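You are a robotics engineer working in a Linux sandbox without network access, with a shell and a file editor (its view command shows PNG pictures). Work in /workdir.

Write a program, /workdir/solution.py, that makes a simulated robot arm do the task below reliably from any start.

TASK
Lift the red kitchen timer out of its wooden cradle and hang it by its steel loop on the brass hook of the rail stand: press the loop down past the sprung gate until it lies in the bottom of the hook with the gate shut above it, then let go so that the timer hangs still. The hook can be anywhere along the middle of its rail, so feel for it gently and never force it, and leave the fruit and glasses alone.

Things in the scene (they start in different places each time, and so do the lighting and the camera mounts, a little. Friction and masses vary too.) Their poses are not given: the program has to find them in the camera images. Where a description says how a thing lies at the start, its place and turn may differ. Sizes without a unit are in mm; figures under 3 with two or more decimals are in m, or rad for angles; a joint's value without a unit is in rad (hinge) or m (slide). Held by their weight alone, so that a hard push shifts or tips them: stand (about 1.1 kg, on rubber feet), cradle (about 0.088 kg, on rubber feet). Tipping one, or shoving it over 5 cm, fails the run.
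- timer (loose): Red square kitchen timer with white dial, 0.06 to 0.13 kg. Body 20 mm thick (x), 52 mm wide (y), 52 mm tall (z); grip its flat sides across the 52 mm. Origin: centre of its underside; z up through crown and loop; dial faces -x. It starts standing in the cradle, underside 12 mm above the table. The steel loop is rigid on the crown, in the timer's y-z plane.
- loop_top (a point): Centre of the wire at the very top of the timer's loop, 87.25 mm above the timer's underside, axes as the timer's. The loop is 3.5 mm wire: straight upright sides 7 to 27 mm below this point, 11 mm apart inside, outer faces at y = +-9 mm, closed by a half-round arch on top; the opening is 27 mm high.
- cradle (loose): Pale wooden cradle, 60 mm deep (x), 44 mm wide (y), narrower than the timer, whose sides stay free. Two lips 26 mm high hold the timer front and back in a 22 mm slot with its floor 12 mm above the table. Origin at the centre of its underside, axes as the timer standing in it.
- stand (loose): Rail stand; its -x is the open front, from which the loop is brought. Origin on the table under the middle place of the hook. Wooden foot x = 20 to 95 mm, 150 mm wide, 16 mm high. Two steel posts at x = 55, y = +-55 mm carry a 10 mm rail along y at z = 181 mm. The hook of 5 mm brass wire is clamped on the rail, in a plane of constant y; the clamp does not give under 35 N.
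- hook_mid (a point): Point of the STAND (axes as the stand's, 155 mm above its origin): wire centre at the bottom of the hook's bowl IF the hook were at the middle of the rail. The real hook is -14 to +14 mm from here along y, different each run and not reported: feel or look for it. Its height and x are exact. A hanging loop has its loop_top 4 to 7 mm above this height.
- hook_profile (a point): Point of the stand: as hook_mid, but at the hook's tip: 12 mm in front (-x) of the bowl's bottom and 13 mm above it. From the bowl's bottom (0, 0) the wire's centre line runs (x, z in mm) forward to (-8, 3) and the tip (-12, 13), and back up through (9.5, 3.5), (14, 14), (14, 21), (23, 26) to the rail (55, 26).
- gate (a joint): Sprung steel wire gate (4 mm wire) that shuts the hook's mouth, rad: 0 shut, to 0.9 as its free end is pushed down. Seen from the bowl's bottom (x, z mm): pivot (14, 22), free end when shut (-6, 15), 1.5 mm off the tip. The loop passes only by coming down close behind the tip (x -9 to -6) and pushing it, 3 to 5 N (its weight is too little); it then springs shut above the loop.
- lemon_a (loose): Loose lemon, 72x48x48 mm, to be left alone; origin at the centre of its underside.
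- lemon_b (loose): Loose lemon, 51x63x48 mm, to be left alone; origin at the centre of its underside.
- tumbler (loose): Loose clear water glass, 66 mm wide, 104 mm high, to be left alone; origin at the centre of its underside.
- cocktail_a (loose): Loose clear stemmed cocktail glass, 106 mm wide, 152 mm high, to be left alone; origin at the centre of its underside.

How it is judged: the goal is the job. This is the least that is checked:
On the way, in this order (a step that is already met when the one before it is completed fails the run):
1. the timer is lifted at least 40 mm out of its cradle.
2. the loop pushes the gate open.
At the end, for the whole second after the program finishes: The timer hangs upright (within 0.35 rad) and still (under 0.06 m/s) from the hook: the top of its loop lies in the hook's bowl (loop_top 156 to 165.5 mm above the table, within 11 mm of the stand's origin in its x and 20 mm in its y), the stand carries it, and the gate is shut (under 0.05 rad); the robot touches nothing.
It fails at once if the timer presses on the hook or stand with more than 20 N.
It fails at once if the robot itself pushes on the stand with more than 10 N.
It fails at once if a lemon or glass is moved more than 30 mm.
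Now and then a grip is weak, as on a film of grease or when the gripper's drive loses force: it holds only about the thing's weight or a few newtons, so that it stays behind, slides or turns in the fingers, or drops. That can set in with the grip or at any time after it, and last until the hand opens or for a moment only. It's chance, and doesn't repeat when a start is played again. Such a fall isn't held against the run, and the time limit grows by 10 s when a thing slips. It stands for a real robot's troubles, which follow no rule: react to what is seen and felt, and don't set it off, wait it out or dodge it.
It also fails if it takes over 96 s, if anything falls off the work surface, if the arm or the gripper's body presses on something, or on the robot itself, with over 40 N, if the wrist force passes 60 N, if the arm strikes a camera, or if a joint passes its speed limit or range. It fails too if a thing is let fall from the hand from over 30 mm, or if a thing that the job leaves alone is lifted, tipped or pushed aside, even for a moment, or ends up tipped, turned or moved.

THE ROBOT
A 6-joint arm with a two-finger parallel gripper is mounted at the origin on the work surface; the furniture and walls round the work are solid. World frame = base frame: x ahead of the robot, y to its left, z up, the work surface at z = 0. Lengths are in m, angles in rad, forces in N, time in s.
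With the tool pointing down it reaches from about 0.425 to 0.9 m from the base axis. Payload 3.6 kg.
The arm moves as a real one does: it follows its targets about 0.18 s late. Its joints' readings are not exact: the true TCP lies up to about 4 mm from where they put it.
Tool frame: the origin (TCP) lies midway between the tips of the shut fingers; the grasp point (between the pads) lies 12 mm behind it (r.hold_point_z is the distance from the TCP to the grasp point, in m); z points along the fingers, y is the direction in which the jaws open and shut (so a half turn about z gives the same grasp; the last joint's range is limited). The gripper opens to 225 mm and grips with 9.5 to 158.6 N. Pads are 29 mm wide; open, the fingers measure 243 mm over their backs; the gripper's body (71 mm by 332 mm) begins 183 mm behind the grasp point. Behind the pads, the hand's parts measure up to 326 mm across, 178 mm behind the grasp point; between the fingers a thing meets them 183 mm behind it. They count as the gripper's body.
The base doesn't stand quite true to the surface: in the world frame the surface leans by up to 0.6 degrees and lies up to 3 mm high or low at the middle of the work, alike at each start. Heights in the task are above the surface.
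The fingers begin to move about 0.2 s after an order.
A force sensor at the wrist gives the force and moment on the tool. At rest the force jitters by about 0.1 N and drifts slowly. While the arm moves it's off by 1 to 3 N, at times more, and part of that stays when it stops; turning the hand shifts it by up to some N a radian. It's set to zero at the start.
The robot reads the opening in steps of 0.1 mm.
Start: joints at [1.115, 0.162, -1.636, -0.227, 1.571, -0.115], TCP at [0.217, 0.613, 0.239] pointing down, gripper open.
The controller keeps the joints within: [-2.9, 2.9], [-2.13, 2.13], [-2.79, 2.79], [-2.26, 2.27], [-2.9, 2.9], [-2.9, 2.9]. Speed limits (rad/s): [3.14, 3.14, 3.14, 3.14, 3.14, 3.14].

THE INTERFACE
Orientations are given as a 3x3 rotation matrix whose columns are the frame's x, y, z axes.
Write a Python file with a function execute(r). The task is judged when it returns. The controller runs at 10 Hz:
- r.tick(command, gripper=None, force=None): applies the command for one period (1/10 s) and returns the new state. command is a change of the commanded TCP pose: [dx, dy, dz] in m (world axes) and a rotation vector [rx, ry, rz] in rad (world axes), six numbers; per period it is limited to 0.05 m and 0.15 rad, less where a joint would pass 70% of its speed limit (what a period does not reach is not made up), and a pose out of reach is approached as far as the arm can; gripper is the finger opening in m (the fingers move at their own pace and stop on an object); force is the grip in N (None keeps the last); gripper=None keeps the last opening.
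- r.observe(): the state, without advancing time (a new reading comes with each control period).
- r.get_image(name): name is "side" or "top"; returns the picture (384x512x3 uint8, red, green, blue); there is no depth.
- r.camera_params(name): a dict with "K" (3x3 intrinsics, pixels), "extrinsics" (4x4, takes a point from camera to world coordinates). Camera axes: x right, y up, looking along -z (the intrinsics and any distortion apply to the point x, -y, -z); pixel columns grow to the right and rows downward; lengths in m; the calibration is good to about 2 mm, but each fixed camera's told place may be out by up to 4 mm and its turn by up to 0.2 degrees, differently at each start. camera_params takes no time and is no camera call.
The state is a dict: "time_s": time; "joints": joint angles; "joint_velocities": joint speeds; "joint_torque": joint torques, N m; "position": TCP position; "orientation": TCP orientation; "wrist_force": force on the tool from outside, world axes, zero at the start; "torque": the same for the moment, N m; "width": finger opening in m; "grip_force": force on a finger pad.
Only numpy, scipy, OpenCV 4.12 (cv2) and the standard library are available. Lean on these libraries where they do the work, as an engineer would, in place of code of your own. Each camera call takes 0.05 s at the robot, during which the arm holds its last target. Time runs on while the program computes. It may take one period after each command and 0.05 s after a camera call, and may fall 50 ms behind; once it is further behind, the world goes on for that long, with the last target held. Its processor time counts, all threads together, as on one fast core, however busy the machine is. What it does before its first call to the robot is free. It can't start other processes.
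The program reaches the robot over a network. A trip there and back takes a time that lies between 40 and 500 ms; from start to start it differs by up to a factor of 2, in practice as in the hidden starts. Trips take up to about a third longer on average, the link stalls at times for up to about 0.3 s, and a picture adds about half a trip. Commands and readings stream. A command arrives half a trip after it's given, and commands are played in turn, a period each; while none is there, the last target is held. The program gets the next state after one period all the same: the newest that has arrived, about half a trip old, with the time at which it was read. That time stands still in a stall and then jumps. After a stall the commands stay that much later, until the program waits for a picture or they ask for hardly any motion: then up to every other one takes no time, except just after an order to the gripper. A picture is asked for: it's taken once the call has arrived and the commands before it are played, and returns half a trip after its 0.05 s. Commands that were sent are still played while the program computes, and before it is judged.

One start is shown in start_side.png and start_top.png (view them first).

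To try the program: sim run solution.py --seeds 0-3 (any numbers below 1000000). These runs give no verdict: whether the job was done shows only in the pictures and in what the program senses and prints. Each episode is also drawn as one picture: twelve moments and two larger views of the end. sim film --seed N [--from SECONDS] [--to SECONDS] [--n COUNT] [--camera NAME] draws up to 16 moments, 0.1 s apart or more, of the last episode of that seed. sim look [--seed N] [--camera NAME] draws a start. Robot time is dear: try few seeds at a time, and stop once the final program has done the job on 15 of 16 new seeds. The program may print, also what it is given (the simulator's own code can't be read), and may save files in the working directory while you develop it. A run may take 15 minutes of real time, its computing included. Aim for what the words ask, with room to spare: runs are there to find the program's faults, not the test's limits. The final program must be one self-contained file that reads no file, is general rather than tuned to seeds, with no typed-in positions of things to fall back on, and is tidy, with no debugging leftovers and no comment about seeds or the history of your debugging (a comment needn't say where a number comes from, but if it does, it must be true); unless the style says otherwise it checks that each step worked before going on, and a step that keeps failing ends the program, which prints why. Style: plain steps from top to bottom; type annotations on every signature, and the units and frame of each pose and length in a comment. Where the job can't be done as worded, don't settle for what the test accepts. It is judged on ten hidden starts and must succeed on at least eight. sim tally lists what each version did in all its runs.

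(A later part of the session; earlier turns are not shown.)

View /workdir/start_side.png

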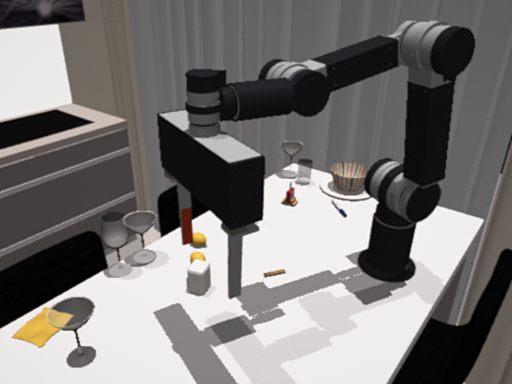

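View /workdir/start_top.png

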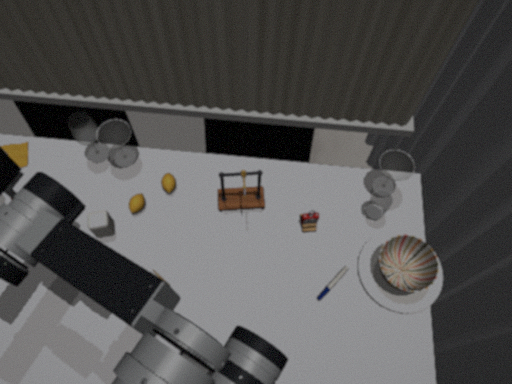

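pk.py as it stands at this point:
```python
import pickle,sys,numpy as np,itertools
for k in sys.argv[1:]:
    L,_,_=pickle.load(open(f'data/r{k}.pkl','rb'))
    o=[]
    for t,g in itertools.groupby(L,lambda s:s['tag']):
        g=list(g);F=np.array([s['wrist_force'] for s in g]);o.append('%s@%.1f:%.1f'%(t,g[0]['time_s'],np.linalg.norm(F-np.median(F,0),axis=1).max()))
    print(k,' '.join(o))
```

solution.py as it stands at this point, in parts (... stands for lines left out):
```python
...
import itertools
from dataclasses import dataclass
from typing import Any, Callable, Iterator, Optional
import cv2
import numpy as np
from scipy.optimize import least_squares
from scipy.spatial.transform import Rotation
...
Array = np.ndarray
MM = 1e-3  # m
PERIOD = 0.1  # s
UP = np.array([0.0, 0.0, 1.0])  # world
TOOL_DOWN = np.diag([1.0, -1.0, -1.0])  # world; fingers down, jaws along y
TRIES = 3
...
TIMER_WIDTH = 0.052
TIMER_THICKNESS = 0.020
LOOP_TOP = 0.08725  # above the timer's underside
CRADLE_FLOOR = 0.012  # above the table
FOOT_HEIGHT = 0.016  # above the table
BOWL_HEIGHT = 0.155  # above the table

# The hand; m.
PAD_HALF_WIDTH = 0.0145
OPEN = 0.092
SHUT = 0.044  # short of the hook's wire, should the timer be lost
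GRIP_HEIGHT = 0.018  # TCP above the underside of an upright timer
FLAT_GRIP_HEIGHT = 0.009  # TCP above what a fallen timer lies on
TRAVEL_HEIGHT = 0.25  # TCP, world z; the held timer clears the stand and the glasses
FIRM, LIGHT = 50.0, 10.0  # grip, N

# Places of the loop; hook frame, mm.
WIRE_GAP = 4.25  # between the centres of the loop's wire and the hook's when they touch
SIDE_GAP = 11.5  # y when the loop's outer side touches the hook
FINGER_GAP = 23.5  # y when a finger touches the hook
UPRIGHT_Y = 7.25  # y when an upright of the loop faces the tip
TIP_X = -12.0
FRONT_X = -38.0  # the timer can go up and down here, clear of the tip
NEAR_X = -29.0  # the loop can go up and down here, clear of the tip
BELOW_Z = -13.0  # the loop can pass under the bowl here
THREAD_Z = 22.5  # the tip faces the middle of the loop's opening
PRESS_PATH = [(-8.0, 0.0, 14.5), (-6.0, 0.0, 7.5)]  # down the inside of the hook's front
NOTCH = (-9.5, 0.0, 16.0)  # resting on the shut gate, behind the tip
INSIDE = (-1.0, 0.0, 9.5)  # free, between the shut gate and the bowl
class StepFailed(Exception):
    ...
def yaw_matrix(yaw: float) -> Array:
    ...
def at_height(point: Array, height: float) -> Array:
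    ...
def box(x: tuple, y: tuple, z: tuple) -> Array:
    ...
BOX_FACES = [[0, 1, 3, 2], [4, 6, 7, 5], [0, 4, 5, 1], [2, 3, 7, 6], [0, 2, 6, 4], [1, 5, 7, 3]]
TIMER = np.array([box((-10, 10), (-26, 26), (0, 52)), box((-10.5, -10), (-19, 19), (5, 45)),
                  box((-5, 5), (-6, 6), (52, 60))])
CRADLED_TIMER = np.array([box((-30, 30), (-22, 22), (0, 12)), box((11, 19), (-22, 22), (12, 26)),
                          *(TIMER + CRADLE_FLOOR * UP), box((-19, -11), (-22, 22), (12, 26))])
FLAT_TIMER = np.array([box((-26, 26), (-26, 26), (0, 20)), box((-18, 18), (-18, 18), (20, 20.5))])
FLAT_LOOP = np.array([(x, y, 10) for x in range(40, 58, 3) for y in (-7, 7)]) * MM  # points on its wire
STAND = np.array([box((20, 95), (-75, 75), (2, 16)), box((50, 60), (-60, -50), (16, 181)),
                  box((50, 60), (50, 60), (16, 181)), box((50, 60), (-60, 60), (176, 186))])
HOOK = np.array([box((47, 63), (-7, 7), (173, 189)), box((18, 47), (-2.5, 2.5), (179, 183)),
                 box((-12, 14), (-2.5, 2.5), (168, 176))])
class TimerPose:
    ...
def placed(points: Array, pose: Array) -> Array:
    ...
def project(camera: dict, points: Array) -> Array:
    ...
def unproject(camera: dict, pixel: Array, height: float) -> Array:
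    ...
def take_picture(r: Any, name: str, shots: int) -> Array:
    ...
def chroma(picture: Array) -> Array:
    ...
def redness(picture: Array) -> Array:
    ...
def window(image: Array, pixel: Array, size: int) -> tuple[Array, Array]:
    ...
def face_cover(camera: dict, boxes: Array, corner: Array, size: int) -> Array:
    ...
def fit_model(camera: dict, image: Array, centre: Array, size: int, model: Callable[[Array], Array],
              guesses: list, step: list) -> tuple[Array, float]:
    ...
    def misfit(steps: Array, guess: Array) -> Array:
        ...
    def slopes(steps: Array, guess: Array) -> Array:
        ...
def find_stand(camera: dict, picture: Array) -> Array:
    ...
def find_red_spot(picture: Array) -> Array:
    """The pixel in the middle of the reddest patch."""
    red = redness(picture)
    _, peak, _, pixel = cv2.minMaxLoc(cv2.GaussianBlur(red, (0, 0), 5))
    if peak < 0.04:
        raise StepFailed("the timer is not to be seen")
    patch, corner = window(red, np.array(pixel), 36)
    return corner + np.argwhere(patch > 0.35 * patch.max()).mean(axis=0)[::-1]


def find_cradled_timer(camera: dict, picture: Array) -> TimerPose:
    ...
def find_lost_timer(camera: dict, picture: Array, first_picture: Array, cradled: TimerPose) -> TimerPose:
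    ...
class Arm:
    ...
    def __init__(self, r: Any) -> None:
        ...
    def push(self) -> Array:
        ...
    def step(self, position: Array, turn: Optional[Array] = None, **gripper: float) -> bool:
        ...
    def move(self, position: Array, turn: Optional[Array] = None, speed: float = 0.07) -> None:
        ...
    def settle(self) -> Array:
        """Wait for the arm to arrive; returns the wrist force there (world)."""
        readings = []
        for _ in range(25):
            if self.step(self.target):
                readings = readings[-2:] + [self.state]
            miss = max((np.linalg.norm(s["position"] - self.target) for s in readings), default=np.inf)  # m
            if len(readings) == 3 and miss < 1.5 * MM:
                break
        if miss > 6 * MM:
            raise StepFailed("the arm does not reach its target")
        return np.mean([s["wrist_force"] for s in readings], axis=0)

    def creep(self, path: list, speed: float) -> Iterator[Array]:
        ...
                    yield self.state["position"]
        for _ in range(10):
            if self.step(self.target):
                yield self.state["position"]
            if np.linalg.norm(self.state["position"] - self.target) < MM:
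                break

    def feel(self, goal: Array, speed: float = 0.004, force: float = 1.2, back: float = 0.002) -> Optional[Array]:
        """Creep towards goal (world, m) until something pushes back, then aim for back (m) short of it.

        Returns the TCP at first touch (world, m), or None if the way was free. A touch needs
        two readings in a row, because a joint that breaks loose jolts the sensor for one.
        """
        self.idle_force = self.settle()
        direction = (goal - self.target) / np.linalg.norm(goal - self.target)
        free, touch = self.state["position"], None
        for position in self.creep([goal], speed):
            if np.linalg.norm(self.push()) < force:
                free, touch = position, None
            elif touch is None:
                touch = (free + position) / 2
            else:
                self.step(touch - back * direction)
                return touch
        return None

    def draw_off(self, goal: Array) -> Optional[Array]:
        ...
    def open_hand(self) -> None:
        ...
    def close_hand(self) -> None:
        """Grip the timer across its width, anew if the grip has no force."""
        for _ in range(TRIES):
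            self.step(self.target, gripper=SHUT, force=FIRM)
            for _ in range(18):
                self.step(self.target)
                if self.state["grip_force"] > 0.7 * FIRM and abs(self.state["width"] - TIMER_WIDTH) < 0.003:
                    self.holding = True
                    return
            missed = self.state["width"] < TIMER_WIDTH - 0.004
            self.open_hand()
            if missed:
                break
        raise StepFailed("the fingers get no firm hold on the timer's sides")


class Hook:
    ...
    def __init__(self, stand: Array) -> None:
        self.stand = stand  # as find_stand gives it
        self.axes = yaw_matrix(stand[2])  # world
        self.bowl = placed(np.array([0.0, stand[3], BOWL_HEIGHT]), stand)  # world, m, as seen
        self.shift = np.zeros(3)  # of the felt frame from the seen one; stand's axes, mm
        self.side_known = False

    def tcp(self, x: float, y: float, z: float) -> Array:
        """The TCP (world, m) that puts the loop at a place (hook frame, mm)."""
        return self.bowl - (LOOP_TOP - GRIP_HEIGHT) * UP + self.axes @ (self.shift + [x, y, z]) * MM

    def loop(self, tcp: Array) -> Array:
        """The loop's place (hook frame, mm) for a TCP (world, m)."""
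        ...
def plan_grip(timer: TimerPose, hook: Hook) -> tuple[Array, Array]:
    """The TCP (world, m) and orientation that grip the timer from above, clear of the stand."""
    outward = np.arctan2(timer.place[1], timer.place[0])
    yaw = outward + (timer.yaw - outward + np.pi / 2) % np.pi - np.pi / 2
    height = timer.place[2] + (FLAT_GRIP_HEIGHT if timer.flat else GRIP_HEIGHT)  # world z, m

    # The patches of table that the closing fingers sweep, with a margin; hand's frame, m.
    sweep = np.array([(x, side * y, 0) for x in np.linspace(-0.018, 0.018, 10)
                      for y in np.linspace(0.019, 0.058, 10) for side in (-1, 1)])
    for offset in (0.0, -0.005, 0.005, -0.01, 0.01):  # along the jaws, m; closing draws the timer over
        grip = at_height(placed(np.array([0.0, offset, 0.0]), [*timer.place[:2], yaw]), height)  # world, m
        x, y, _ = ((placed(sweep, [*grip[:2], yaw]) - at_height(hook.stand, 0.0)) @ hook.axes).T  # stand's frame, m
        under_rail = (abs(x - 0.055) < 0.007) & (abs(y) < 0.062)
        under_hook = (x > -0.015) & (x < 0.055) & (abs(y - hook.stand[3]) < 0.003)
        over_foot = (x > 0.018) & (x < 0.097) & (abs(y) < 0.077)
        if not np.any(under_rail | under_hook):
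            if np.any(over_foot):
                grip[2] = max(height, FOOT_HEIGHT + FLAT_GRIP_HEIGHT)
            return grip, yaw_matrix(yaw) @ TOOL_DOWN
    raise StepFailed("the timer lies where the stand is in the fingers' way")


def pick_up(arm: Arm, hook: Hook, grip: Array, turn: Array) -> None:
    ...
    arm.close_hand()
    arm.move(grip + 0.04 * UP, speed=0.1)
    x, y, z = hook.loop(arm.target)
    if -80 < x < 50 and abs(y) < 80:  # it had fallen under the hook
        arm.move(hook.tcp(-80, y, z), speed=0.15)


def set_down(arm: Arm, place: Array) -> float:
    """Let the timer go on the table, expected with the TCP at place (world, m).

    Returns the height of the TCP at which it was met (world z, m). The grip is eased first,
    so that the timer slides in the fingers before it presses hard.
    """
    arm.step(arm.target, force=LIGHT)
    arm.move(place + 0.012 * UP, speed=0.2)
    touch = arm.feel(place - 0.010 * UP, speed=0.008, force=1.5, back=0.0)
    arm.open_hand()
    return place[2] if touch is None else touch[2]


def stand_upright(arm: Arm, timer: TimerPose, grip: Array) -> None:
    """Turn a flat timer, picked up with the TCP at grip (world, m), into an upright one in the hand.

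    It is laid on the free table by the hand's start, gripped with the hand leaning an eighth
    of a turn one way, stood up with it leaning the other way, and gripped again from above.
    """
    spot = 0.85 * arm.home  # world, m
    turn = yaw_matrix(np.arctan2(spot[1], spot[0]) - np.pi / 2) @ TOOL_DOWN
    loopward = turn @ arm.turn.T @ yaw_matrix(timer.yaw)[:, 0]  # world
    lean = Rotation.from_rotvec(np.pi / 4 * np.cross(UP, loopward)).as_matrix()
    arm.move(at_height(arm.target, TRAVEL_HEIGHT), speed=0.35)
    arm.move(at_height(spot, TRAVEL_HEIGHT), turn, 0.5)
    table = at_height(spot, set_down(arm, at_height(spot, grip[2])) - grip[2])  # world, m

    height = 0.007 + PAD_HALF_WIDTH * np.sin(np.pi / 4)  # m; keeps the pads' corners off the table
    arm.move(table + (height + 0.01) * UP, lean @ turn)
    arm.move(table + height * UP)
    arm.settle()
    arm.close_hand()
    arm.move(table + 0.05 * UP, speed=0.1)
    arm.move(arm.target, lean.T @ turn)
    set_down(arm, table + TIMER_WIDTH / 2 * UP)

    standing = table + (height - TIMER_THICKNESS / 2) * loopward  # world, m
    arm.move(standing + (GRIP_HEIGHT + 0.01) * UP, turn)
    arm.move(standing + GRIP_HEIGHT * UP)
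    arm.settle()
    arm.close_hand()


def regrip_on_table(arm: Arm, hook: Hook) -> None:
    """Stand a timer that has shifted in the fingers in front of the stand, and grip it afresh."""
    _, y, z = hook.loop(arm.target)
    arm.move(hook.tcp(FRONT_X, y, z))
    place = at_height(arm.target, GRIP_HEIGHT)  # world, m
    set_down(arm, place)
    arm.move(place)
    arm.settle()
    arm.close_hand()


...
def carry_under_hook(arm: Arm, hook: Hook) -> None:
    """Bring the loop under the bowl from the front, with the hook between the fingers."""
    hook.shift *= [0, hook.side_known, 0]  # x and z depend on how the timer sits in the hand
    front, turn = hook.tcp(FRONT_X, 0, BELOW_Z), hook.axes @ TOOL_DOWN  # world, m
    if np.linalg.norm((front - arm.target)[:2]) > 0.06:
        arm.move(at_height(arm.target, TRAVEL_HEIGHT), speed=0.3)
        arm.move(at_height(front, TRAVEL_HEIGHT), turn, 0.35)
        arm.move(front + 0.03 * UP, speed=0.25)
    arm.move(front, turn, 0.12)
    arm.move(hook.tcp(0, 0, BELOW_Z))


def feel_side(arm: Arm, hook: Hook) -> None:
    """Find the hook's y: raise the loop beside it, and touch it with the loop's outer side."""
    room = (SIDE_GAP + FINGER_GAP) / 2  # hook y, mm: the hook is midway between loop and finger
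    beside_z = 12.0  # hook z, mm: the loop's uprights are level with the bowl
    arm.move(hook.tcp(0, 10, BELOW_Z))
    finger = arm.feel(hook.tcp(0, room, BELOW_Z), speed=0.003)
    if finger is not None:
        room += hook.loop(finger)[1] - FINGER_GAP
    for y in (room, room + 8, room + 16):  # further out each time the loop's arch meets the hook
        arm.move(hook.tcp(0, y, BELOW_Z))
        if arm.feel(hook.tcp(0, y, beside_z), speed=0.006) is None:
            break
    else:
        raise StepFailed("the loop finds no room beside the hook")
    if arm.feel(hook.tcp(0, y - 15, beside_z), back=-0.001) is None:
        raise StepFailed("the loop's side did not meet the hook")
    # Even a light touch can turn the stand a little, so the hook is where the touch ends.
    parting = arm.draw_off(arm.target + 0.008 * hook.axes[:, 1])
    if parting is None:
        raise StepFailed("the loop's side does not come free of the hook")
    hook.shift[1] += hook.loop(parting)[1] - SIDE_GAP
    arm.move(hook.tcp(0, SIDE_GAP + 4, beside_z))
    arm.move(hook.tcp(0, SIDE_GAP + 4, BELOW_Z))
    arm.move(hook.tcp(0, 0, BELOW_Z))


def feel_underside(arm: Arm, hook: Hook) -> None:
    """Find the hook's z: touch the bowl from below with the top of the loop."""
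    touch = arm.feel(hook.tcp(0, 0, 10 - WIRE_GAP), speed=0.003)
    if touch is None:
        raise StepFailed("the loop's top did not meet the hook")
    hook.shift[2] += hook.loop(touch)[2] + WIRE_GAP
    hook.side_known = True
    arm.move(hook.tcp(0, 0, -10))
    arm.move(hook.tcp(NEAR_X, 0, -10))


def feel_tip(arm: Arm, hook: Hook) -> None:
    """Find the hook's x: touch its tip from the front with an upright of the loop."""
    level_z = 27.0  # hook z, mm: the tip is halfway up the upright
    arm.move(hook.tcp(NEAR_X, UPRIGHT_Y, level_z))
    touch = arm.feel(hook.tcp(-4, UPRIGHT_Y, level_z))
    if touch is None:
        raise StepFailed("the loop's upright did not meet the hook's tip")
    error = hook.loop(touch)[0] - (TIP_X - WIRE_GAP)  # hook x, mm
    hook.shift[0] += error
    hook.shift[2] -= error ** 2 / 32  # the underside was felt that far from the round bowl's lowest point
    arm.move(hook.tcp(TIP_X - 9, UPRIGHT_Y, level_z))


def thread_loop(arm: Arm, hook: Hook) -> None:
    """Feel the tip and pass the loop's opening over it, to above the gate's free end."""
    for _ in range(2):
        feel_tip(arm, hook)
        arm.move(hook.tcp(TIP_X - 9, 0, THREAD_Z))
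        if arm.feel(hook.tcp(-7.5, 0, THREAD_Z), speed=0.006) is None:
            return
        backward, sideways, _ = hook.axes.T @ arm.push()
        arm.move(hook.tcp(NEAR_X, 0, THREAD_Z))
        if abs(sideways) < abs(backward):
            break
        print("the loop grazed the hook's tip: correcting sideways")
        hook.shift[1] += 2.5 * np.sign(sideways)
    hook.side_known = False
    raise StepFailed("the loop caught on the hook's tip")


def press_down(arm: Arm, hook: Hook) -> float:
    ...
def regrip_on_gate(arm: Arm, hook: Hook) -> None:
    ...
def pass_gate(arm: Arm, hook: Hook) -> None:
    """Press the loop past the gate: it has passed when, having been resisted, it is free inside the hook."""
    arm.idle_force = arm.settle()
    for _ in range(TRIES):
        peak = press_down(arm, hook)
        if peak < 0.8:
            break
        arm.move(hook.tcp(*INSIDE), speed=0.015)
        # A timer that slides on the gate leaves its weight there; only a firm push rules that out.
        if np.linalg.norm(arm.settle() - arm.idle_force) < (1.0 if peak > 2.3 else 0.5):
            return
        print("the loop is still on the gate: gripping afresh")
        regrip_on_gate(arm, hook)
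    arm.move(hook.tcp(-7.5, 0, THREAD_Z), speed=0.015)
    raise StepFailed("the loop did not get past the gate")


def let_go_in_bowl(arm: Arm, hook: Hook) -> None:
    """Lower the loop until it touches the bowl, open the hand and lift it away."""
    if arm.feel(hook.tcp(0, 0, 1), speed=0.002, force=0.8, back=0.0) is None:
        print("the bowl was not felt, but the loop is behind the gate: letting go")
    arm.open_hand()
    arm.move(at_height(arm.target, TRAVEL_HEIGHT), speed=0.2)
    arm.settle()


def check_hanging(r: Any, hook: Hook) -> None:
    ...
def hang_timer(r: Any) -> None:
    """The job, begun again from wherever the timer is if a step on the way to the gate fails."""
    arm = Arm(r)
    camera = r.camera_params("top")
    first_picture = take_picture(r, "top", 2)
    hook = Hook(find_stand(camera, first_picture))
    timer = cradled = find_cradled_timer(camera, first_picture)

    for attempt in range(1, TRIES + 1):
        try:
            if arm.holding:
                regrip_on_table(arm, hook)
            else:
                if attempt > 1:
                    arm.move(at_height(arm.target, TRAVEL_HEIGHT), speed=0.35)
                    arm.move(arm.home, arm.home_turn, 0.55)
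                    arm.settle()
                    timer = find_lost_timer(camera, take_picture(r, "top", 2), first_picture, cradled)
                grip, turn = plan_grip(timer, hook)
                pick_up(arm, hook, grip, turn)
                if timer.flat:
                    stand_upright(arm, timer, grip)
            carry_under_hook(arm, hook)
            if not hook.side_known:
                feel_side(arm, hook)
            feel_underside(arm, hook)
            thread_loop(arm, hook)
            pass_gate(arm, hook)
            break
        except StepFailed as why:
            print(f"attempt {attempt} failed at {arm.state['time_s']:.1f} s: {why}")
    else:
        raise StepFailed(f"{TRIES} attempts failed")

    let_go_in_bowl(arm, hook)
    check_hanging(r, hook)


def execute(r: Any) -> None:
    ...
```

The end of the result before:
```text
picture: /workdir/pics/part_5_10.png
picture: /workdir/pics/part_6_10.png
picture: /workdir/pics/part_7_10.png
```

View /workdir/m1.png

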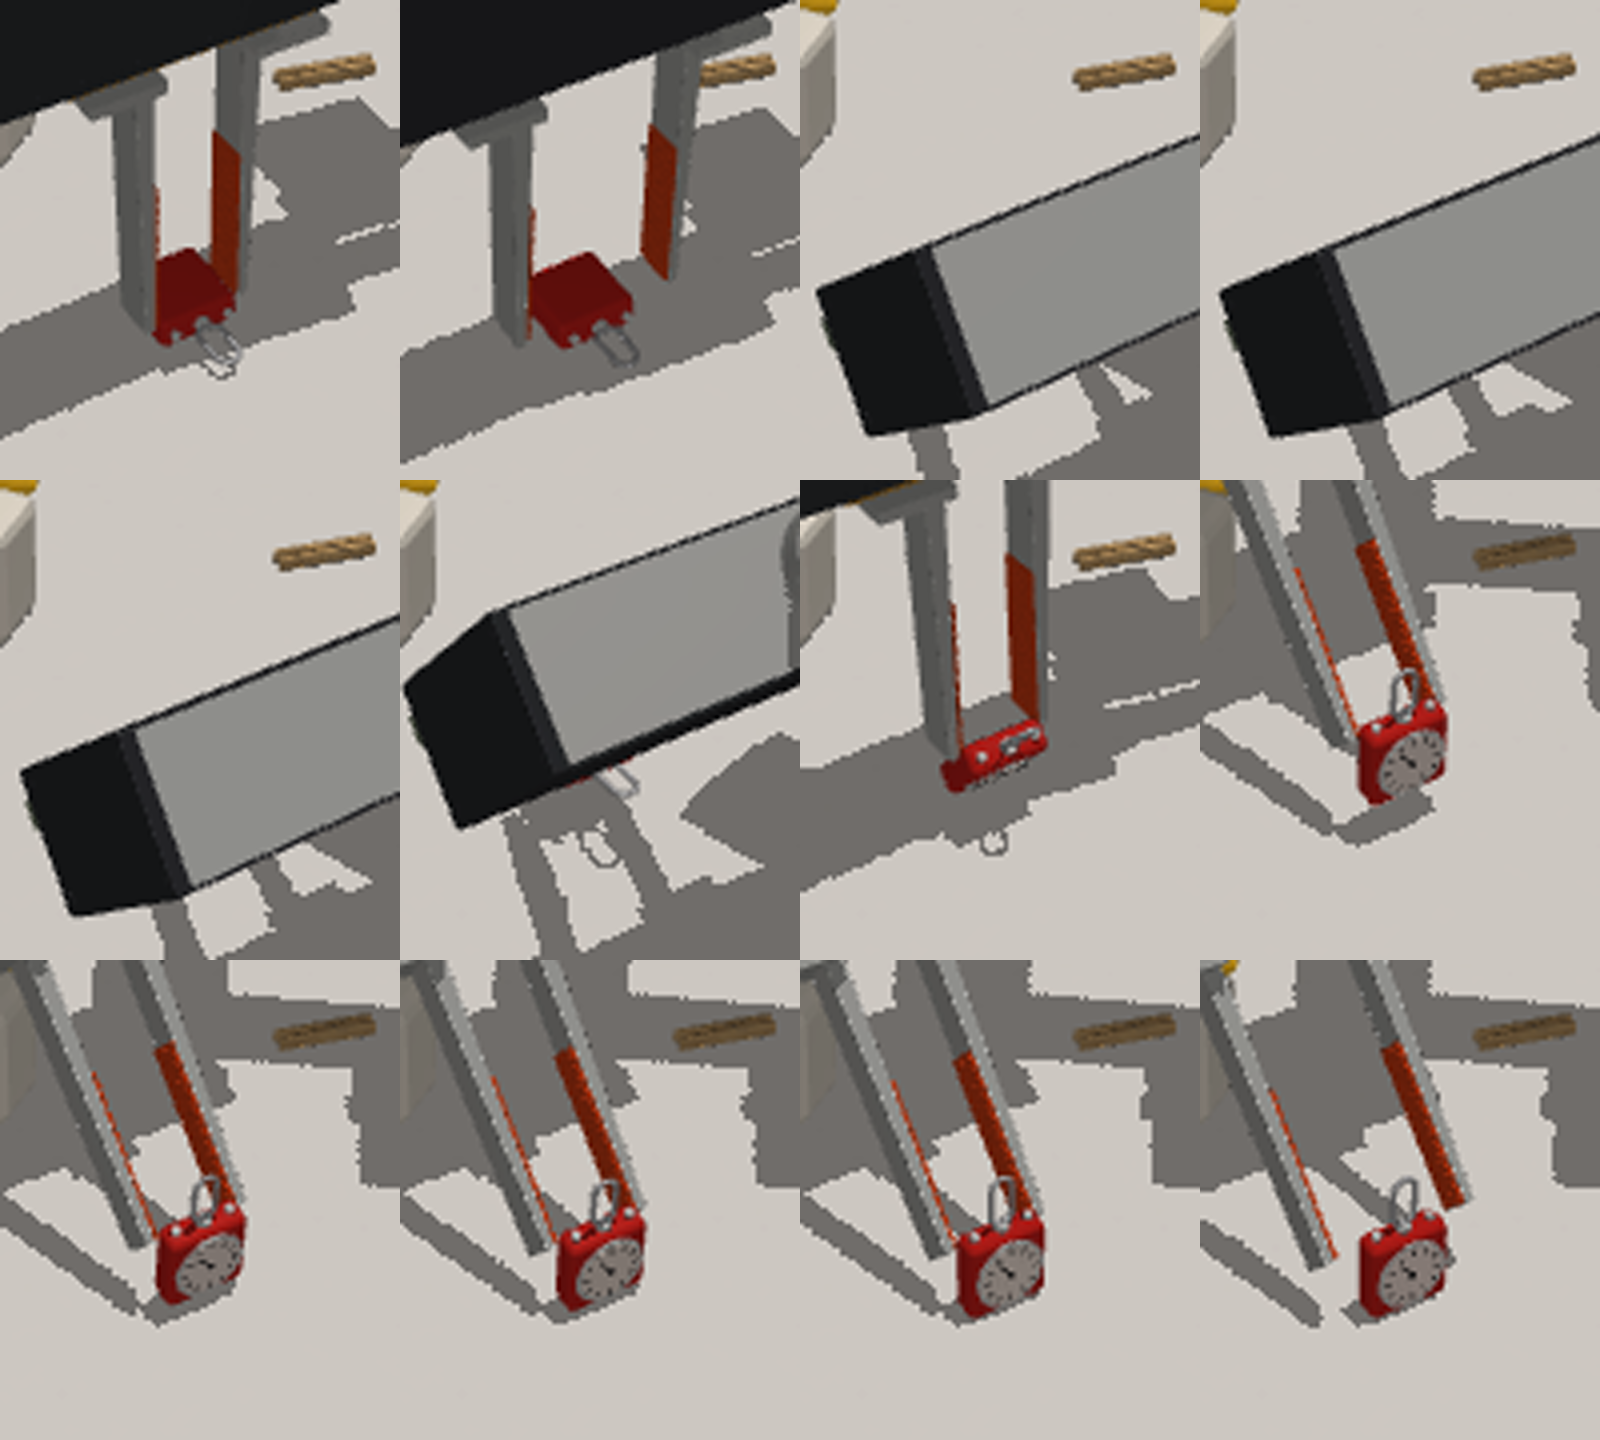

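```bash
cd /workdir; python3 - <<'E'
import pickle,numpy as np,itertools
for k in range(11,29):
    L,_,_=pickle.load(open(f'data/r{k}.pkl','rb'))
    o=[]
    for v,g in itertools.groupby(L,lambda s:int(round(s['grip_force']/4))*4):
        g=list(g)
        if len(g)>2 and v: o.append('%d@%.0f-%.0f'%(v,g[0]['time_s'],g[-1]['time_s']))
    print(k,o)
L,_,_=pickle.load(open(f'data/r28.pkl','rb'))
print([(round(s['time_s'],1),round(s['width']*1e3,1),round(s['grip_force'],1)) for s in L if 50<s['time_s']<51.2])
# two-reading force noise while creeping freely
for k in range(20,29):
    L,_,_=pickle.load(open(f'data/r{k}.pkl','rb'))
    g=[s for s in L if s['tag']=='feel_side'];T=g[0]['time_s'];g=[s for s in g if T+1.7<s['time_s']<T+9.5]
    if len(g)<50: continue
    F=np.array([s['wrist_force'] for a,s in zip(g,g[1:]) if s['time_s']>a['time_s']]);n=np.linalg.norm(F-F[:3].mean(0),axis=1)
    print(k,'%.2f %.2f'%(n.max(),np.minimum(n[1:],n[:-1]).max()))
E
```

```text
11 ['48@9-49']
12 ['48@10-51']
13 ['48@9-9', '48@10-10', '52@10-10', '52@10-11', '48@11-11', '48@11-12', '48@12-12', '48@14-15', '48@16-18', '52@18-19', '48@19-19', '48@19-20', '48@20-20', '52@21-21', '48@21-21', '52@22-22', '48@22-22', '48@23-24', '52@24-24', '48@25-25', '52@26-26', '52@26-26', '52@27-27', '48@27-28', '48@29-29', '48@30-30', '52@31-31', '48@32-32', '48@32-33', '48@33-34', '52@34-34', '48@34-34', '48@35-35', '48@35-36', '48@37-37', '52@37-37', '48@37-38', '48@38-38', '48@39-39', '48@39-39', '48@40-40', '52@40-40', '48@40-41', '48@41-42', '52@42-43', '48@43-43', '52@44-44', '52@45-45', '52@46-46', '48@47-48', '48@48-48', '48@49-50', '52@50-50', '48@50-51', '52@51-51']
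14 ['48@9-52']
15 ['48@9-51']
16 ['36@7-29', '48@29-30', '48@30-30', '48@31-31', '48@31-31', '48@32-33', '48@33-34', '48@34-36', '48@37-39', '48@39-39', '48@40-41', '48@41-42', '48@42-43', '48@43-44', '48@44-45', '48@45-45', '48@46-46', '48@46-46', '48@47-47', '48@48-48', '48@48-50']
17 ['48@8-51']
18 ['48@8-54']
19 ['48@8-42', '8@42-46', '12@46-47', '48@48-65', '8@66-69', '12@69-70', '48@73-88']
20 ['48@8-55']
21 ['48@8-54']
22 ['48@8-54']
23 ['48@7-55']
24 ['48@7-17']
25 ['48@8-11', '48@21-68']
26 ['48@8-14', '48@24-68']
27 ['48@8-52', '48@54-54', '16@55-58', '48@59-61', '48@63-72']
28 ['48@8-13', '48@25-30', '8@30-34', '12@34-35', '48@39-42', '8@42-46', '20@51-78', '12@79-79', '12@81-81', '16@84-85']
[(50.1, 76.3, 0.0), (50.1, 66.3, 0.0), (50.3, 51.8, 50.1), (50.4, 51.8, 49.9), (50.5, 51.9, 25.3), (50.5, 51.9, 20.8), (50.7, 51.9, 20.5), (50.8, 51.9, 20.5), (50.9, 51.9, 20.5), (51.0, 51.9, 20.5), (51.1, 51.9, 20.5), (51.2, 51.9, 20.5)]
20 1.07 0.60
21 1.39 0.66
22 0.71 0.45
23 1.10 0.50
24 4.57 4.35
25 0.60 0.49
26 0.84 0.53
27 1.16 0.49
28 0.86 0.56
```

```bash
cd /workdir; python3 - <<'E'
s=open('solution.py').read()
def rep(a,b):
    global s
    assert s.count(a)==1,a
    s=s.replace(a,b)
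def between(a,b,new):
    global s
    i=s.index(a);j=s.index(b,i);s=s[:i]+new+s[j:]
rep('TRIES = 3','TRIES = 4')
rep('''FIRM, LIGHT = 50.0, 10.0  # grip, N
''','''FIRM, LIGHT = 50.0, 10.0  # grip, N
WEAK = 40.0  # N; a firm grip that reads less is not to be trusted
''')
between('    def feel(self','        self.idle_force = self.settle()','''    def feel(self, goal: Array, speed: float = 0.004, force: float = 1.2, back: float = 0.002,
             firm: bool = True) -> Optional[Array]:
        """Creep towards goal (world, m) until something pushes back, then aim for back (m) short of it.

        Returns the TCP at first touch (world, m), or None if the way was free. A touch needs
        two readings in a row, because a joint that breaks loose jolts the sensor for one.
        With firm, a weak grip is a failure: the touch would turn the timer instead of being felt.
        """
''')
rep('''        for position in self.creep([goal], speed):
            if np''','''        for position in self.creep([goal], speed):
            if firm and self.state["grip_force"] < WEAK:
                raise StepFailed("the grip has gone weak")
            if np''')
between('            for _ in range(18):','            missed =','''            steady = 0
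            for _ in range(18):
                self.step(self.target)
                gripped = self.state["grip_force"] > WEAK and abs(self.state["width"] - TIMER_WIDTH) < 0.003
                steady = steady + 1 if gripped else 0
                if steady == 4:
                    self.holding = True
                    return
''')
between('def set_down','def regrip_on_table','''def set_down(arm: Arm, place: Array) -> None:
    """Let the timer go on the table, which it should meet with the TCP near place (world, m)."""
    arm.move(place + 0.012 * UP, speed=0.3)
    arm.step(arm.target, force=LIGHT)  # the timer slides in the fingers before it presses hard
    arm.feel(place - 0.010 * UP, speed=0.008, force=1.5, back=0.0, firm=False)
    arm.open_hand()


def stand_upright(arm: Arm, timer: TimerPose, grip: Array) -> None:
    """Turn a flat timer, picked up with the TCP at grip (world, m), into an upright one in the hand.

    It is laid on the free table by the hand's start, gripped with the hand leaning an eighth
    of a turn one way, stood up with it leaning the other way, and gripped again from above.
    """
    spot = 0.85 * arm.home  # world, m
    turn = yaw_matrix(np.arctan2(spot[1], spot[0]) - np.pi / 2) @ TOOL_DOWN
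    loopward = turn @ arm.turn.T @ yaw_matrix(timer.yaw)[:, 0]  # world
    lean = Rotation.from_rotvec(np.pi / 4 * np.cross(UP, loopward)).as_matrix()
    arm.move(at_height(arm.target, TRAVEL_HEIGHT), speed=0.4)
    arm.move(at_height(spot, TRAVEL_HEIGHT), turn, 0.55)
    set_down(arm, at_height(spot, grip[2]))
    table = arm.feel(at_height(spot, -0.012), force=2.0, back=0.0, firm=False)  # world, m; by the fingertips
    if table is None:
        raise StepFailed("the fingers did not meet the table")

    height = 0.004 + PAD_HALF_WIDTH * np.sin(np.pi / 4)  # m; keeps the pads' corners off the table
    arm.move(table + 0.015 * UP)
    arm.move(table + (height + 0.006) * UP, lean @ turn)
    arm.move(table + height * UP)
    arm.settle()
    arm.close_hand()
    arm.move(table + 0.05 * UP, speed=0.15)
    arm.move(arm.target, lean.T @ turn)
    set_down(arm, table + TIMER_WIDTH / 2 * UP)

    standing = table + (height - TIMER_THICKNESS / 2) * loopward  # world, m
    arm.move(standing + (GRIP_HEIGHT + 0.005) * UP, turn)
    arm.move(standing + GRIP_HEIGHT * UP)
    arm.settle()
    arm.close_hand()


''')
rep('''    hook.shift[1] += hook.loop(parting)[1] - SIDE_GAP
''','''    hook.shift[1] += hook.loop(parting)[1] - SIDE_GAP
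    hook.side_known = True
''')
rep('''        raise StepFailed("the loop's top did not meet the hook")
    hook.shift[2] += hook.loop(touch)[2] + WIRE_GAP
    hook.side_known = True
''','''        hook.side_known = False
        raise StepFailed("the loop's top did not meet the hook")
    hook.shift[2] += hook.loop(touch)[2] + WIRE_GAP
''')
rep('force=0.8, back=0.0)','force=0.8, back=0.0, firm=False)')
open('solution.py','w').write(s)
E
python3 - <<'E'
from solution import *
import pickle
for k in (24,25,26,28):
    L,im,cam=pickle.load(open(f'data/r{k}.pkl','rb'))
    class R:
        def get_image(s,n): return im[2][1]
    T=take_picture(R(),'top',1);print(cv2.GaussianBlur(redness(T),(0,0),5).max())
for k in range(16,28):
    L,im,cam=pickle.load(open(f'data/r{k}.pkl','rb'))
    if im[-1][0]!='side': continue
    class R:
        def get_image(s,n): return im[-1][1]
    O=L[-1]['h'][0]+(0.06925-0.057)*UP
    print(k,np.count_nonzero(window(redness(take_picture(R(),'side',1)),project(cam['side'],O),20)[0]>.08),end='; ')
E
cat >> fault.py <<'E'
_F=FAULT
def FAULT(s,c,k):
    k=_F(s,c,k)
    if _plan and _plan['f'][2]=='weak' and s.t==_plan['f'][0] and s.n==_plan['f'][1] and not s.done:
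        s.done=True; k=dict(k,force=15)
    return k
E
mk(){ (cat solution.py wrap.py fault.py; echo "FAULTS=$1") > dev.py; }
mk "[(.534,.062,'feel_tip',25,'weak'),(.464,.23,'x',(40,-200,.2,.45),'topple'),(.467,-.2,'feel_side',30,'drop')]"; sim run dev.py --seeds 6,9,10
```

```text
0.11644974
0.118354
0.10549154
0.08059186
16 71; 17 87; 18 62; 20 83; 21 93; 22 86; 23 76; 25 86; 26 101; 27 86; seed 6: ran (87.34 s, 0.65 s of it while the program computed)
  peaks (forces smoothed over 0.04 s; joint_speed as a share of its limit): {'wrist_N': 23.29, 'joint_speed': 0.29}
  printed:
    find_stand [ 0.534  0.062  0.229 -0.013]
    find_cradled_timer TimerPose(place=array([ 0.507, -0.079,  0.012]), yaw=np.float64(-0.1261915311923404), flat=False)
    fault {'f': ('feel_tip', 25, 'weak')}
     touch feel_side [ 0.3 14.3 13. ] t=24.9
     parted [ 0.2 -0.7  0.4]
     touch feel_underside [ 0.1  0.4 -2.2] t=32.8
    attempt 1 failed at 36.9 s: the grip has gone weak
     touch regrip_on_table [-37.6   7.4 -68.9] t=41.5
     touch feel_underside [ 0.1  0.2 -1.3] t=51.5
     touch feel_tip [-17.9   7.6  27.3] t=58.2
    shift [-1.661  0.88   2.884]
     touch feel_tip [-15.1  -0.2  22.9] t=61.7
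    the loop grazed the hook's tip: correcting sideways
     touch feel_tip [-18.7   7.6  27.2] t=67.0
    shift [-4.095 -1.62   2.699]
    press_down 3.5897779184850083
     touch let_go_in_bowl [-0.   0.3  3.9] t=82.5
    the timer hangs on the hook, behind the gate
    log 29
seed 9: stopped at 39.38 s: the force at the wrist passed 60 N (39.38 s, 0.91 s of it while the program computed)
  peaks (forces smoothed over 0.04 s; joint_speed as a share of its limit): {'wrist_N': 60.31, 'joint_speed': 0.54}
  printed:
    find_stand [ 0.464  0.23   0.238 -0.014]
    find_cradled_timer TimerPose(place=array([ 0.483, -0.117,  0.012]), yaw=np.float64(0.09715652164447791), flat=False)
    fault {'f': ('x', (40, -200, 0.2, 0.45), 'topple')}
    topple loop yaw 0.43843129755616705 13.1917
    attempt 1 failed at 15.6 s: toppled
    find_lost_timer TimerPose(place=array([0.574, 0.041, 0.   ]), yaw=np.float64(0.5558545393827206), flat=True)
     touch stand_upright [-202.9  363.   -74.8] t=34.4
     touch stand_upright [-202.8  363.1  -85.2] t=39.2
    log 29
seed 10: stopped at 47.86 s: the force at the wrist passed 60 N (47.86 s, 0.97 s of it while the program computed)
  peaks (forces smoothed over 0.04 s; joint_speed as a share of its limit): {'wrist_N': 60.21, 'joint_speed': 0.57}
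  printed:
    find_stand [ 0.467 -0.2    0.196 -0.   ]
    find_cradled_timer TimerPose(place=array([0.496, 0.027, 0.012]), yaw=np.float64(-0.47137322766207157), flat=False)
    fault {'f': ('feel_side', 30, 'drop')}
    attempt 1 failed at 20.1 s: the grip has gone weak
    attempt 2 failed at 20.5 s: the timer slipped out of the fingers
    find_lost_timer TimerPose(place=array([ 0.423, -0.197,  0.   ]), yaw=np.float64(3.245380596804446), flat=True)
     touch stand_upright [-136.1  762.2  -72.1] t=42.2
     touch stand_upright [-135.8  761.9  -85.3] t=47.8
    log 29
seed 6 drawn, picture: /workdir/pics/film_34_6.png
seed 9 drawn, picture: /workdir/pics/film_34_9.png
seed 10 drawn, picture: /workdir/pics/film_34_10.png
3 run
```

```bash
cd /workdir; python3 - <<'E'
s=open('solution.py').read()
def rep(a,b):
    global s
    assert s.count(a)==1,a
    s=s.replace(a,b)
def between(a,b,new):
    global s
    i=s.index(a);j=s.index(b,i);s=s[:i]+new+s[j:]
rep('place - 0.010 * UP','place - 0.005 * UP')
rep('peak < 0.04','peak < 0.06')
between('    spot = 0.85 * arm.home','def regrip_on_table','''    spot = at_height(0.85 * arm.home, 0.0)  # world, m
    turn = yaw_matrix(np.arctan2(spot[1], spot[0]) - np.pi / 2) @ TOOL_DOWN
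    loopward = turn @ arm.turn.T @ yaw_matrix(timer.yaw)[:, 0]  # world
    lean = Rotation.from_rotvec(np.pi / 4 * np.cross(UP, loopward)).as_matrix()
    arm.move(at_height(arm.target, TRAVEL_HEIGHT), speed=0.4)
    arm.move(at_height(spot, TRAVEL_HEIGHT), turn, 0.55)
    set_down(arm, at_height(spot, grip[2]))

    height = 0.006 + PAD_HALF_WIDTH * np.sin(np.pi / 4)  # TCP, world z, m; the pads' corners clear the table
    arm.move(at_height(spot, height + 0.01), lean @ turn)
    arm.move(at_height(spot, height))
    arm.settle()
    arm.close_hand()
    arm.move(at_height(spot, 0.05), speed=0.15)
    arm.move(arm.target, lean.T @ turn)
    set_down(arm, at_height(spot, TIMER_WIDTH / 2))

    standing = spot + (height - TIMER_THICKNESS / 2) * loopward  # world, m
    arm.move(at_height(standing, GRIP_HEIGHT + 0.005), turn)
    arm.move(at_height(standing, GRIP_HEIGHT))
    arm.settle()
    arm.close_hand()


''')
rep('10 - WIRE_GAP), speed=0.003)','10 - WIRE_GAP), speed=0.003, back=0.0)')
rep('''    arm.move(hook.tcp(0, 0, -10))
    arm.move(hook.tcp(NEAR_X, 0, -10))
''','''    arm.move(hook.tcp(NEAR_X, 0, -18))  # aslant: sticking joints make a move straight down begin upwards
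''')
open('solution.py','w').write(s)
E
mk(){ (cat solution.py wrap.py fault.py; echo "FAULTS=$1") > dev.py; }
mk "[(.534,.062,'pick_up',59,'drop'),(.464,.23,'x',(40,-200,.2,.45),'topple'),(.467,-.2,'x',(-60,0,0.,-.45),'topple')]"; python3 pk.py 29; sim run dev.py --seeds 6,9,10
```

```text
29 pick_up@1.5:6.1 carry_under_hook@9.1:3.7 feel_side@14.0:3.5 feel_underside@27.5:9.2 feel_tip@34.1:2.6 regrip_on_table@37.0:22.5 carry_under_hook@44.2:9.4 feel_underside@46.3:7.7 feel_tip@52.8:3.7 press_down@71.9:3.6 let_go_in_bowl@78.4:9.6
seed 6: ran (59.64 s, 0.66 s of it while the program computed)
  peaks (forces smoothed over 0.04 s; joint_speed as a share of its limit): {'wrist_N': 8.84, 'joint_speed': 0.29}
  printed:
    find_stand [ 0.534  0.062  0.229 -0.013]
    find_cradled_timer TimerPose(place=array([ 0.507, -0.079,  0.012]), yaw=np.float64(-0.1261915311923404), flat=False)
    fault {'f': ('pick_up', 59, 'drop')}
     touch feel_side [ 0.3 14.1 13. ] t=25.4
     parted [ 0.2 -0.8  0.4]
     touch feel_underside [ 0.1  0.2 -2.1] t=33.2
     touch feel_tip [-19.4   7.5  27.3] t=39.4
    shift [-3.147  0.79   1.811]
    press_down 3.3747671104007195
     touch let_go_in_bowl [-0.   0.5  4.1] t=54.7
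    the timer hangs on the hook, behind the gate
    log 31
seed 9: stopped at 96.01 s: out of time (96.01 s, 0.82 s of it while the program computed)
  peaks (forces smoothed over 0.04 s; joint_speed as a share of its limit): {'wrist_N': 21.36, 'joint_speed': 0.55}
  printed:
    find_stand [ 0.464  0.23   0.238 -0.014]
    find_cradled_timer TimerPose(place=array([ 0.483, -0.117,  0.012]), yaw=np.float64(0.09715652164447791), flat=False)
    fault {'f': ('x', (40, -200, 0.2, 0.45), 'topple')}
    topple loop yaw 0.43843129755616705 13.15
    attempt 1 failed at 15.5 s: toppled
    find_lost_timer TimerPose(place=array([0.574, 0.042, 0.   ]), yaw=np.float64(0.6320034936634897), flat=True)
     touch stand_upright [-202.8  363.1  -74.4] t=34.3
     touch feel_side [ 1.3 14.5 13.5] t=67.5
     parted [-2.  -1.  -1.3]
     touch feel_underside [ 0.1  0.2 -3.2] t=74.4
     touch feel_tip [-19.2   7.7  27.5] t=80.3
    shift [-2.939  1.764  0.735]
    press_down 3.546180310532122
     touch let_go_in_bowl [-0.   0.1  3.9] t=95.7
    log 32
seed 10: ran (26.59 s, 0.65 s of it while the program computed)
  peaks (forces smoothed over 0.04 s; joint_speed as a share of its limit): {'wrist_N': 3.89, 'joint_speed': 0.57}
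  printed:
    find_stand [ 0.467 -0.2    0.196 -0.   ]
    find_cradled_timer TimerPose(place=array([0.496, 0.027, 0.012]), yaw=np.float64(-0.47137322766207157), flat=False)
    fault {'f': ('x', (-60, 0, 0.0, -0.45), 'topple')}
    attempt 1 failed at 14.9 s: the arm does not reach its target
    attempt 2 failed at 18.6 s: the arm does not reach its target
    attempt 3 failed at 21.8 s: the arm does not reach its target
    attempt 4 failed at 25.0 s: the arm does not reach its target
    stopped: 4 attempts failed
    log 30
seed 6 drawn, picture: /workdir/pics/film_37_6.png
seed 9 drawn, picture: /workdir/pics/film_37_9.png
seed 10 drawn, picture: /workdir/pics/film_37_10.png
3 run
```

```bash
cd /workdir; python3 - <<'E'
s=open('solution.py').read()
def rep(a,b):
    global s
    assert s.count(a)==1,a
    s=s.replace(a,b)
rep('''        if miss > 6 * MM:
''','''        if miss > 4 * MM:  # the controller has cut a command short: go on from where the arm is
            self.target, self.turn = self.state["position"], self.state["orientation"]
''')
rep('arm.home_turn, 0.55)','arm.home_turn, 0.5)')
rep('TRAVEL_HEIGHT), turn, 0.55)','TRAVEL_HEIGHT), turn, 0.5)')
open('solution.py','w').write(s)
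import pickle
L=pickle.load(open('data/r31.pkl','rb'))[0];print([(i,round(s['cmd'][2],3),round(s['width'],3)) for i,s in enumerate(L) if s['tag']=='pick_up'][-14:])
E
python3 pk.py 31 32
```

```text
[(66, np.float64(0.03), 0.054), (67, np.float64(0.03), 0.052), (68, np.float64(0.03), 0.052), (69, np.float64(0.03), 0.052), (70, np.float64(0.03), 0.052), (71, np.float64(0.031), 0.052), (72, np.float64(0.035), 0.052), (73, np.float64(0.04), 0.052), (74, np.float64(0.047), 0.052), (75, np.float64(0.053), 0.052), (76, np.float64(0.06), 0.052), (77, np.float64(0.065), 0.052), (78, np.float64(0.069), 0.052), (79, np.float64(0.07), 0.052)]
31 pick_up@1.5:6.3 carry_under_hook@9.5:3.6 feel_side@14.4:3.8 feel_underside@28.0:7.5 feel_tip@34.3:3.2 press_down@44.3:3.3 let_go_in_bowl@50.7:8.5
Traceback (most recent call last):
  File "/workdir/pk.py", line 3, in <module>
    L,_,_=pickle.load(open(f'data/r{k}.pkl','rb'))
                      ~~~~^^^^^^^^^^^^^^^^^^^^^^^
FileNotFoundError: [Errno 2] No such file or directory: 'data/r32.pkl'
```

```bash
cd /workdir; cat >> fault.py <<'E'
_F2=FAULT
def FAULT(s,c,k):
    k=_F2(s,c,k)
    if _plan and _plan['f'][2]=='stay' and not s.done:
        if s.t=='pick_up' and c[2]>0 and s.L[-1]['grip_force']>40: k=dict(k,gripper=.055)
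        if s.t=='carry_under_hook' and s.n==2: s.done=True; k=dict(k,gripper=SHUT)
    return k
E
mk(){ (cat solution.py wrap.py fault.py; echo "FAULTS=$1") > dev.py; }
mk "[(.534,.062,'x',0,'stay'),(.467,-.2,'feel_side',5,'drop'),(.455,.165,'feel_side',40,'drop')]"; sim run dev.py --seeds 6,10,11
```

```text
seed 6: ran (72.62 s, 0.71 s of it while the program computed)
  peaks (forces smoothed over 0.04 s; joint_speed as a share of its limit): {'wrist_N': 9.0, 'joint_speed': 0.31}
  printed:
    find_stand [ 0.534  0.062  0.229 -0.013]
    find_cradled_timer TimerPose(place=array([ 0.507, -0.079,  0.012]), yaw=np.float64(-0.1261915311923404), flat=False)
    fault {'f': ('x', 0, 'stay')}
    attempt 1 failed at 9.8 s: the timer slipped out of the fingers
    find_lost_timer TimerPose(place=array([ 0.505, -0.083,  0.012]), yaw=np.float64(-0.1563500408035488), flat=False)
     touch feel_side [ 0.4 14.4 13. ] t=38.6
     parted [ 0.1 -0.8  0.3]
     touch feel_underside [ 0.   0.1 -2. ] t=46.6
     touch feel_tip [-20.8   7.7  27.3] t=52.5
    shift [-4.531  1.081  1.61 ]
    press_down 3.177178155798371
     touch let_go_in_bowl [-0.1  0.4  4.3] t=67.6
    the timer hangs on the hook, behind the gate
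    log 32
seed 10: stopped at 96.01 s: out of time (96.01 s, 0.73 s of it while the program computed)
  peaks (forces smoothed over 0.04 s; joint_speed as a share of its limit): {'wrist_N': 20.57, 'joint_speed': 0.57}
  printed:
    find_stand [ 0.467 -0.2    0.196 -0.   ]
    find_cradled_timer TimerPose(place=array([0.496, 0.027, 0.012]), yaw=np.float64(-0.47137322766207157), flat=False)
    fault {'f': ('feel_side', 5, 'drop')}
    attempt 1 failed at 15.5 s: the timer slipped out of the fingers
    find_lost_timer TimerPose(place=array([ 0.424, -0.195,  0.   ]), yaw=np.float64(3.4728507983693797), flat=True)
     touch stand_upright [-136.   762.8  -72.2] t=37.4
     touch stand_upright [-136.   762.5  -50.6] t=50.2
     touch feel_side [ 0.1 10.7 12.4] t=74.5
     parted [ 0.1 -0.7 -0.1]
     touch feel_underside [ 0.   0.4 -2.4] t=81.8
     touch feel_tip [-5.1  7.5 27.5] t=91.5
    shift [11.156 -2.256 -2.08 ]
    log 34
seed 11: ran (80.54 s, 0.71 s of it while the program computed)
  peaks (forces smoothed over 0.04 s; joint_speed as a share of its limit): {'wrist_N': 7.61, 'joint_speed': 0.31}
  printed:
    find_stand [ 0.455  0.165  0.228 -0.014]
    find_cradled_timer TimerPose(place=array([ 0.481, -0.114,  0.012]), yaw=np.float64(0.39018007616994194), flat=False)
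    fault {'f': ('feel_side', 40, 'drop')}
    attempt 1 failed at 19.0 s: the grip has gone weak
    attempt 2 failed at 19.1 s: the timer slipped out of the fingers
    find_lost_timer TimerPose(place=array([0.455, 0.15 , 0.   ]), yaw=np.float64(-0.21681477500875634), flat=False)
     touch feel_side [ 0.9 13.5 13.1] t=44.7
     parted [-1.3 -1.  -0.9]
     touch feel_underside [0.2 0.4 3.9] t=54.1
     touch feel_tip [-14.1   7.3  27.5] t=61.4
    shift [2.148 0.414 7.995]
    press_down 3.2797785611074746
     touch let_go_in_bowl [-0.1  0.4  4.3] t=76.0
    the timer hangs on the hook, behind the gate
    log 33
seed 6 drawn, picture: /workdir/pics/film_40_6.png
seed 10 drawn, picture: /workdir/pics/film_40_10.png
seed 11 drawn, picture: /workdir/pics/film_40_11.png
3 run
```

```bash
cd /workdir; python3 - <<'E'
s=open('solution.py').read()
def rep(a,b):
    global s
    assert s.count(a)==1,a
    s=s.replace(a,b)
def between(a,b,new):
    global s
    i=s.index(a);j=s.index(b,i);s=s[:i]+new+s[j:]
rep('OPEN = 0.092','OPEN = 0.088')
rep('np.linspace(0.019, 0.058, 10)','np.linspace(0.019, 0.056, 10)')
between('    arm.move(place + 0.012 * UP','def stand_upright','''    arm.move(place + 0.02 * UP, speed=0.35)
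    arm.step(arm.target, force=LIGHT)  # the timer slides in the fingers before it presses hard
    arm.move(place, speed=0.03)
    arm.open_hand()


''')
rep('''    place = at_height(arm.target, GRIP_HEIGHT)  # world, m
    set_down(arm, place)
    arm.move(place)
''','''    set_down(arm, at_height(arm.target, GRIP_HEIGHT))
''')
rep('''    hook.shift *= [0, hook.side_known, 0]  # x and z depend on how the timer sits in the hand
''','')
rep('''    def tcp(self, x''','''    def new_grip(self, raised: float = 0.0) -> None:
        """Forget what depended on the last grip; the new one is raised (m) above GRIP_HEIGHT."""
        self.shift = np.array([0.0, self.shift[1] if self.side_known else 0.0, raised / MM])

    def tcp(self, x''')
rep('''                regrip_on_table(arm, hook)
''','''                regrip_on_table(arm, hook)
                hook.new_grip()
''')
rep('''                    stand_upright(arm, timer, grip)
''','''                    stand_upright(arm, timer, grip)
                hook.new_grip(0.0 if timer.flat else grip[2] - timer.place[2] - GRIP_HEIGHT)
''')
rep('hook.tcp(-4, UPRIGHT_Y, level_z)','hook.tcp(-1, UPRIGHT_Y, level_z)')
rep('''else 0.5):
            return''','''else 0.5):
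            print(f"the gate gave way at {peak:.1f} N and shut again")
            return''')
between('    if arm.feel(hook.tcp(0, 0, 1), speed','    arm.open_hand()\n    arm.move(at_height(arm.target, TRAVEL_HEIGHT), speed=0.2)','''    touch = arm.feel(hook.tcp(0, 0, 1), speed=0.002, force=0.8, back=0.0, firm=False)
    if touch is None:
        print("the bowl was not felt, but the loop is behind the gate: letting go")
    else:
        print(f"the loop lies in the bowl, its top {hook.loop(touch)[2]:.1f} mm above the hook's wire")
''')
rep('TRAVEL_HEIGHT), speed=0.2)','TRAVEL_HEIGHT), speed=0.25)')
open('solution.py','w').write(s)
E
mk(){ (cat solution.py wrap.py fault.py; echo "FAULTS=$1") > dev.py; }
mk "[(.455,.165,'feel_underside',25,'weak'),(.464,.23,'x',(40,-200,.2,.45),'topple')]"; sim run dev.py --seeds 9,11
```

```text
seed 9: ran (96.5 s, 0.68 s of it while the program computed)
  peaks (forces smoothed over 0.04 s; joint_speed as a share of its limit): {'wrist_N': 9.91, 'joint_speed': 0.49}
  printed:
    find_stand [ 0.464  0.23   0.238 -0.014]
    find_cradled_timer TimerPose(place=array([ 0.483, -0.117,  0.012]), yaw=np.float64(0.09715652164447791), flat=False)
    fault {'f': ('x', (40, -200, 0.2, 0.45), 'topple')}
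    topple loop yaw 0.43843129755616705 13.0583
    attempt 1 failed at 15.5 s: toppled
    find_lost_timer TimerPose(place=array([0.573, 0.042, 0.   ]), yaw=np.float64(0.5795001874284685), flat=True)
     touch feel_side [ 1.3 14.5 13.5] t=63.9
     parted [-2.  -1.1 -1.3]
     touch feel_underside [ 0.1 -0.  -3.4] t=70.7
     touch feel_tip [-18.3   7.5  27.5] t=77.0
    shift [-2.091  1.667  0.69 ]
    press_down 3.508123080986413
    the gate gave way at 3.5 N and shut again
     touch let_go_in_bowl [0.1 0.1 3.9] t=92.2
    the loop lies in the bowl, its top 3.9 mm above the hook's wire
    the timer hangs on the hook, behind the gate
    log 35
seed 11: ran (67.34 s, 0.57 s of it while the program computed)
  peaks (forces smoothed over 0.04 s; joint_speed as a share of its limit): {'wrist_N': 12.96, 'joint_speed': 0.3}
  printed:
    find_stand [ 0.455  0.165  0.228 -0.014]
    find_cradled_timer TimerPose(place=array([ 0.481, -0.114,  0.012]), yaw=np.float64(0.39018007616994194), flat=False)
    fault {'f': ('feel_underside', 25, 'weak')}
     touch feel_side [ 0.9 13.4 13.1] t=25.5
     parted [-1.4 -0.7 -0.9]
    attempt 1 failed at 30.6 s: the grip has gone weak
     touch feel_underside [ 0.   0.2 -2.1] t=42.4
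     touch feel_tip [-20.5   7.7  27.4] t=48.0
    shift [-4.207  0.46   1.58 ]
    press_down 3.5627459764665166
    the gate gave way at 3.6 N and shut again
     touch let_go_in_bowl [-0.1  0.2  4. ] t=63.0
    the loop lies in the bowl, its top 4.0 mm above the hook's wire
    the timer hangs on the hook, behind the gate
    log 34
seed 9 drawn, picture: /workdir/pics/film_42_9.png
seed 11 drawn, picture: /workdir/pics/film_42_11.png
2 run
```

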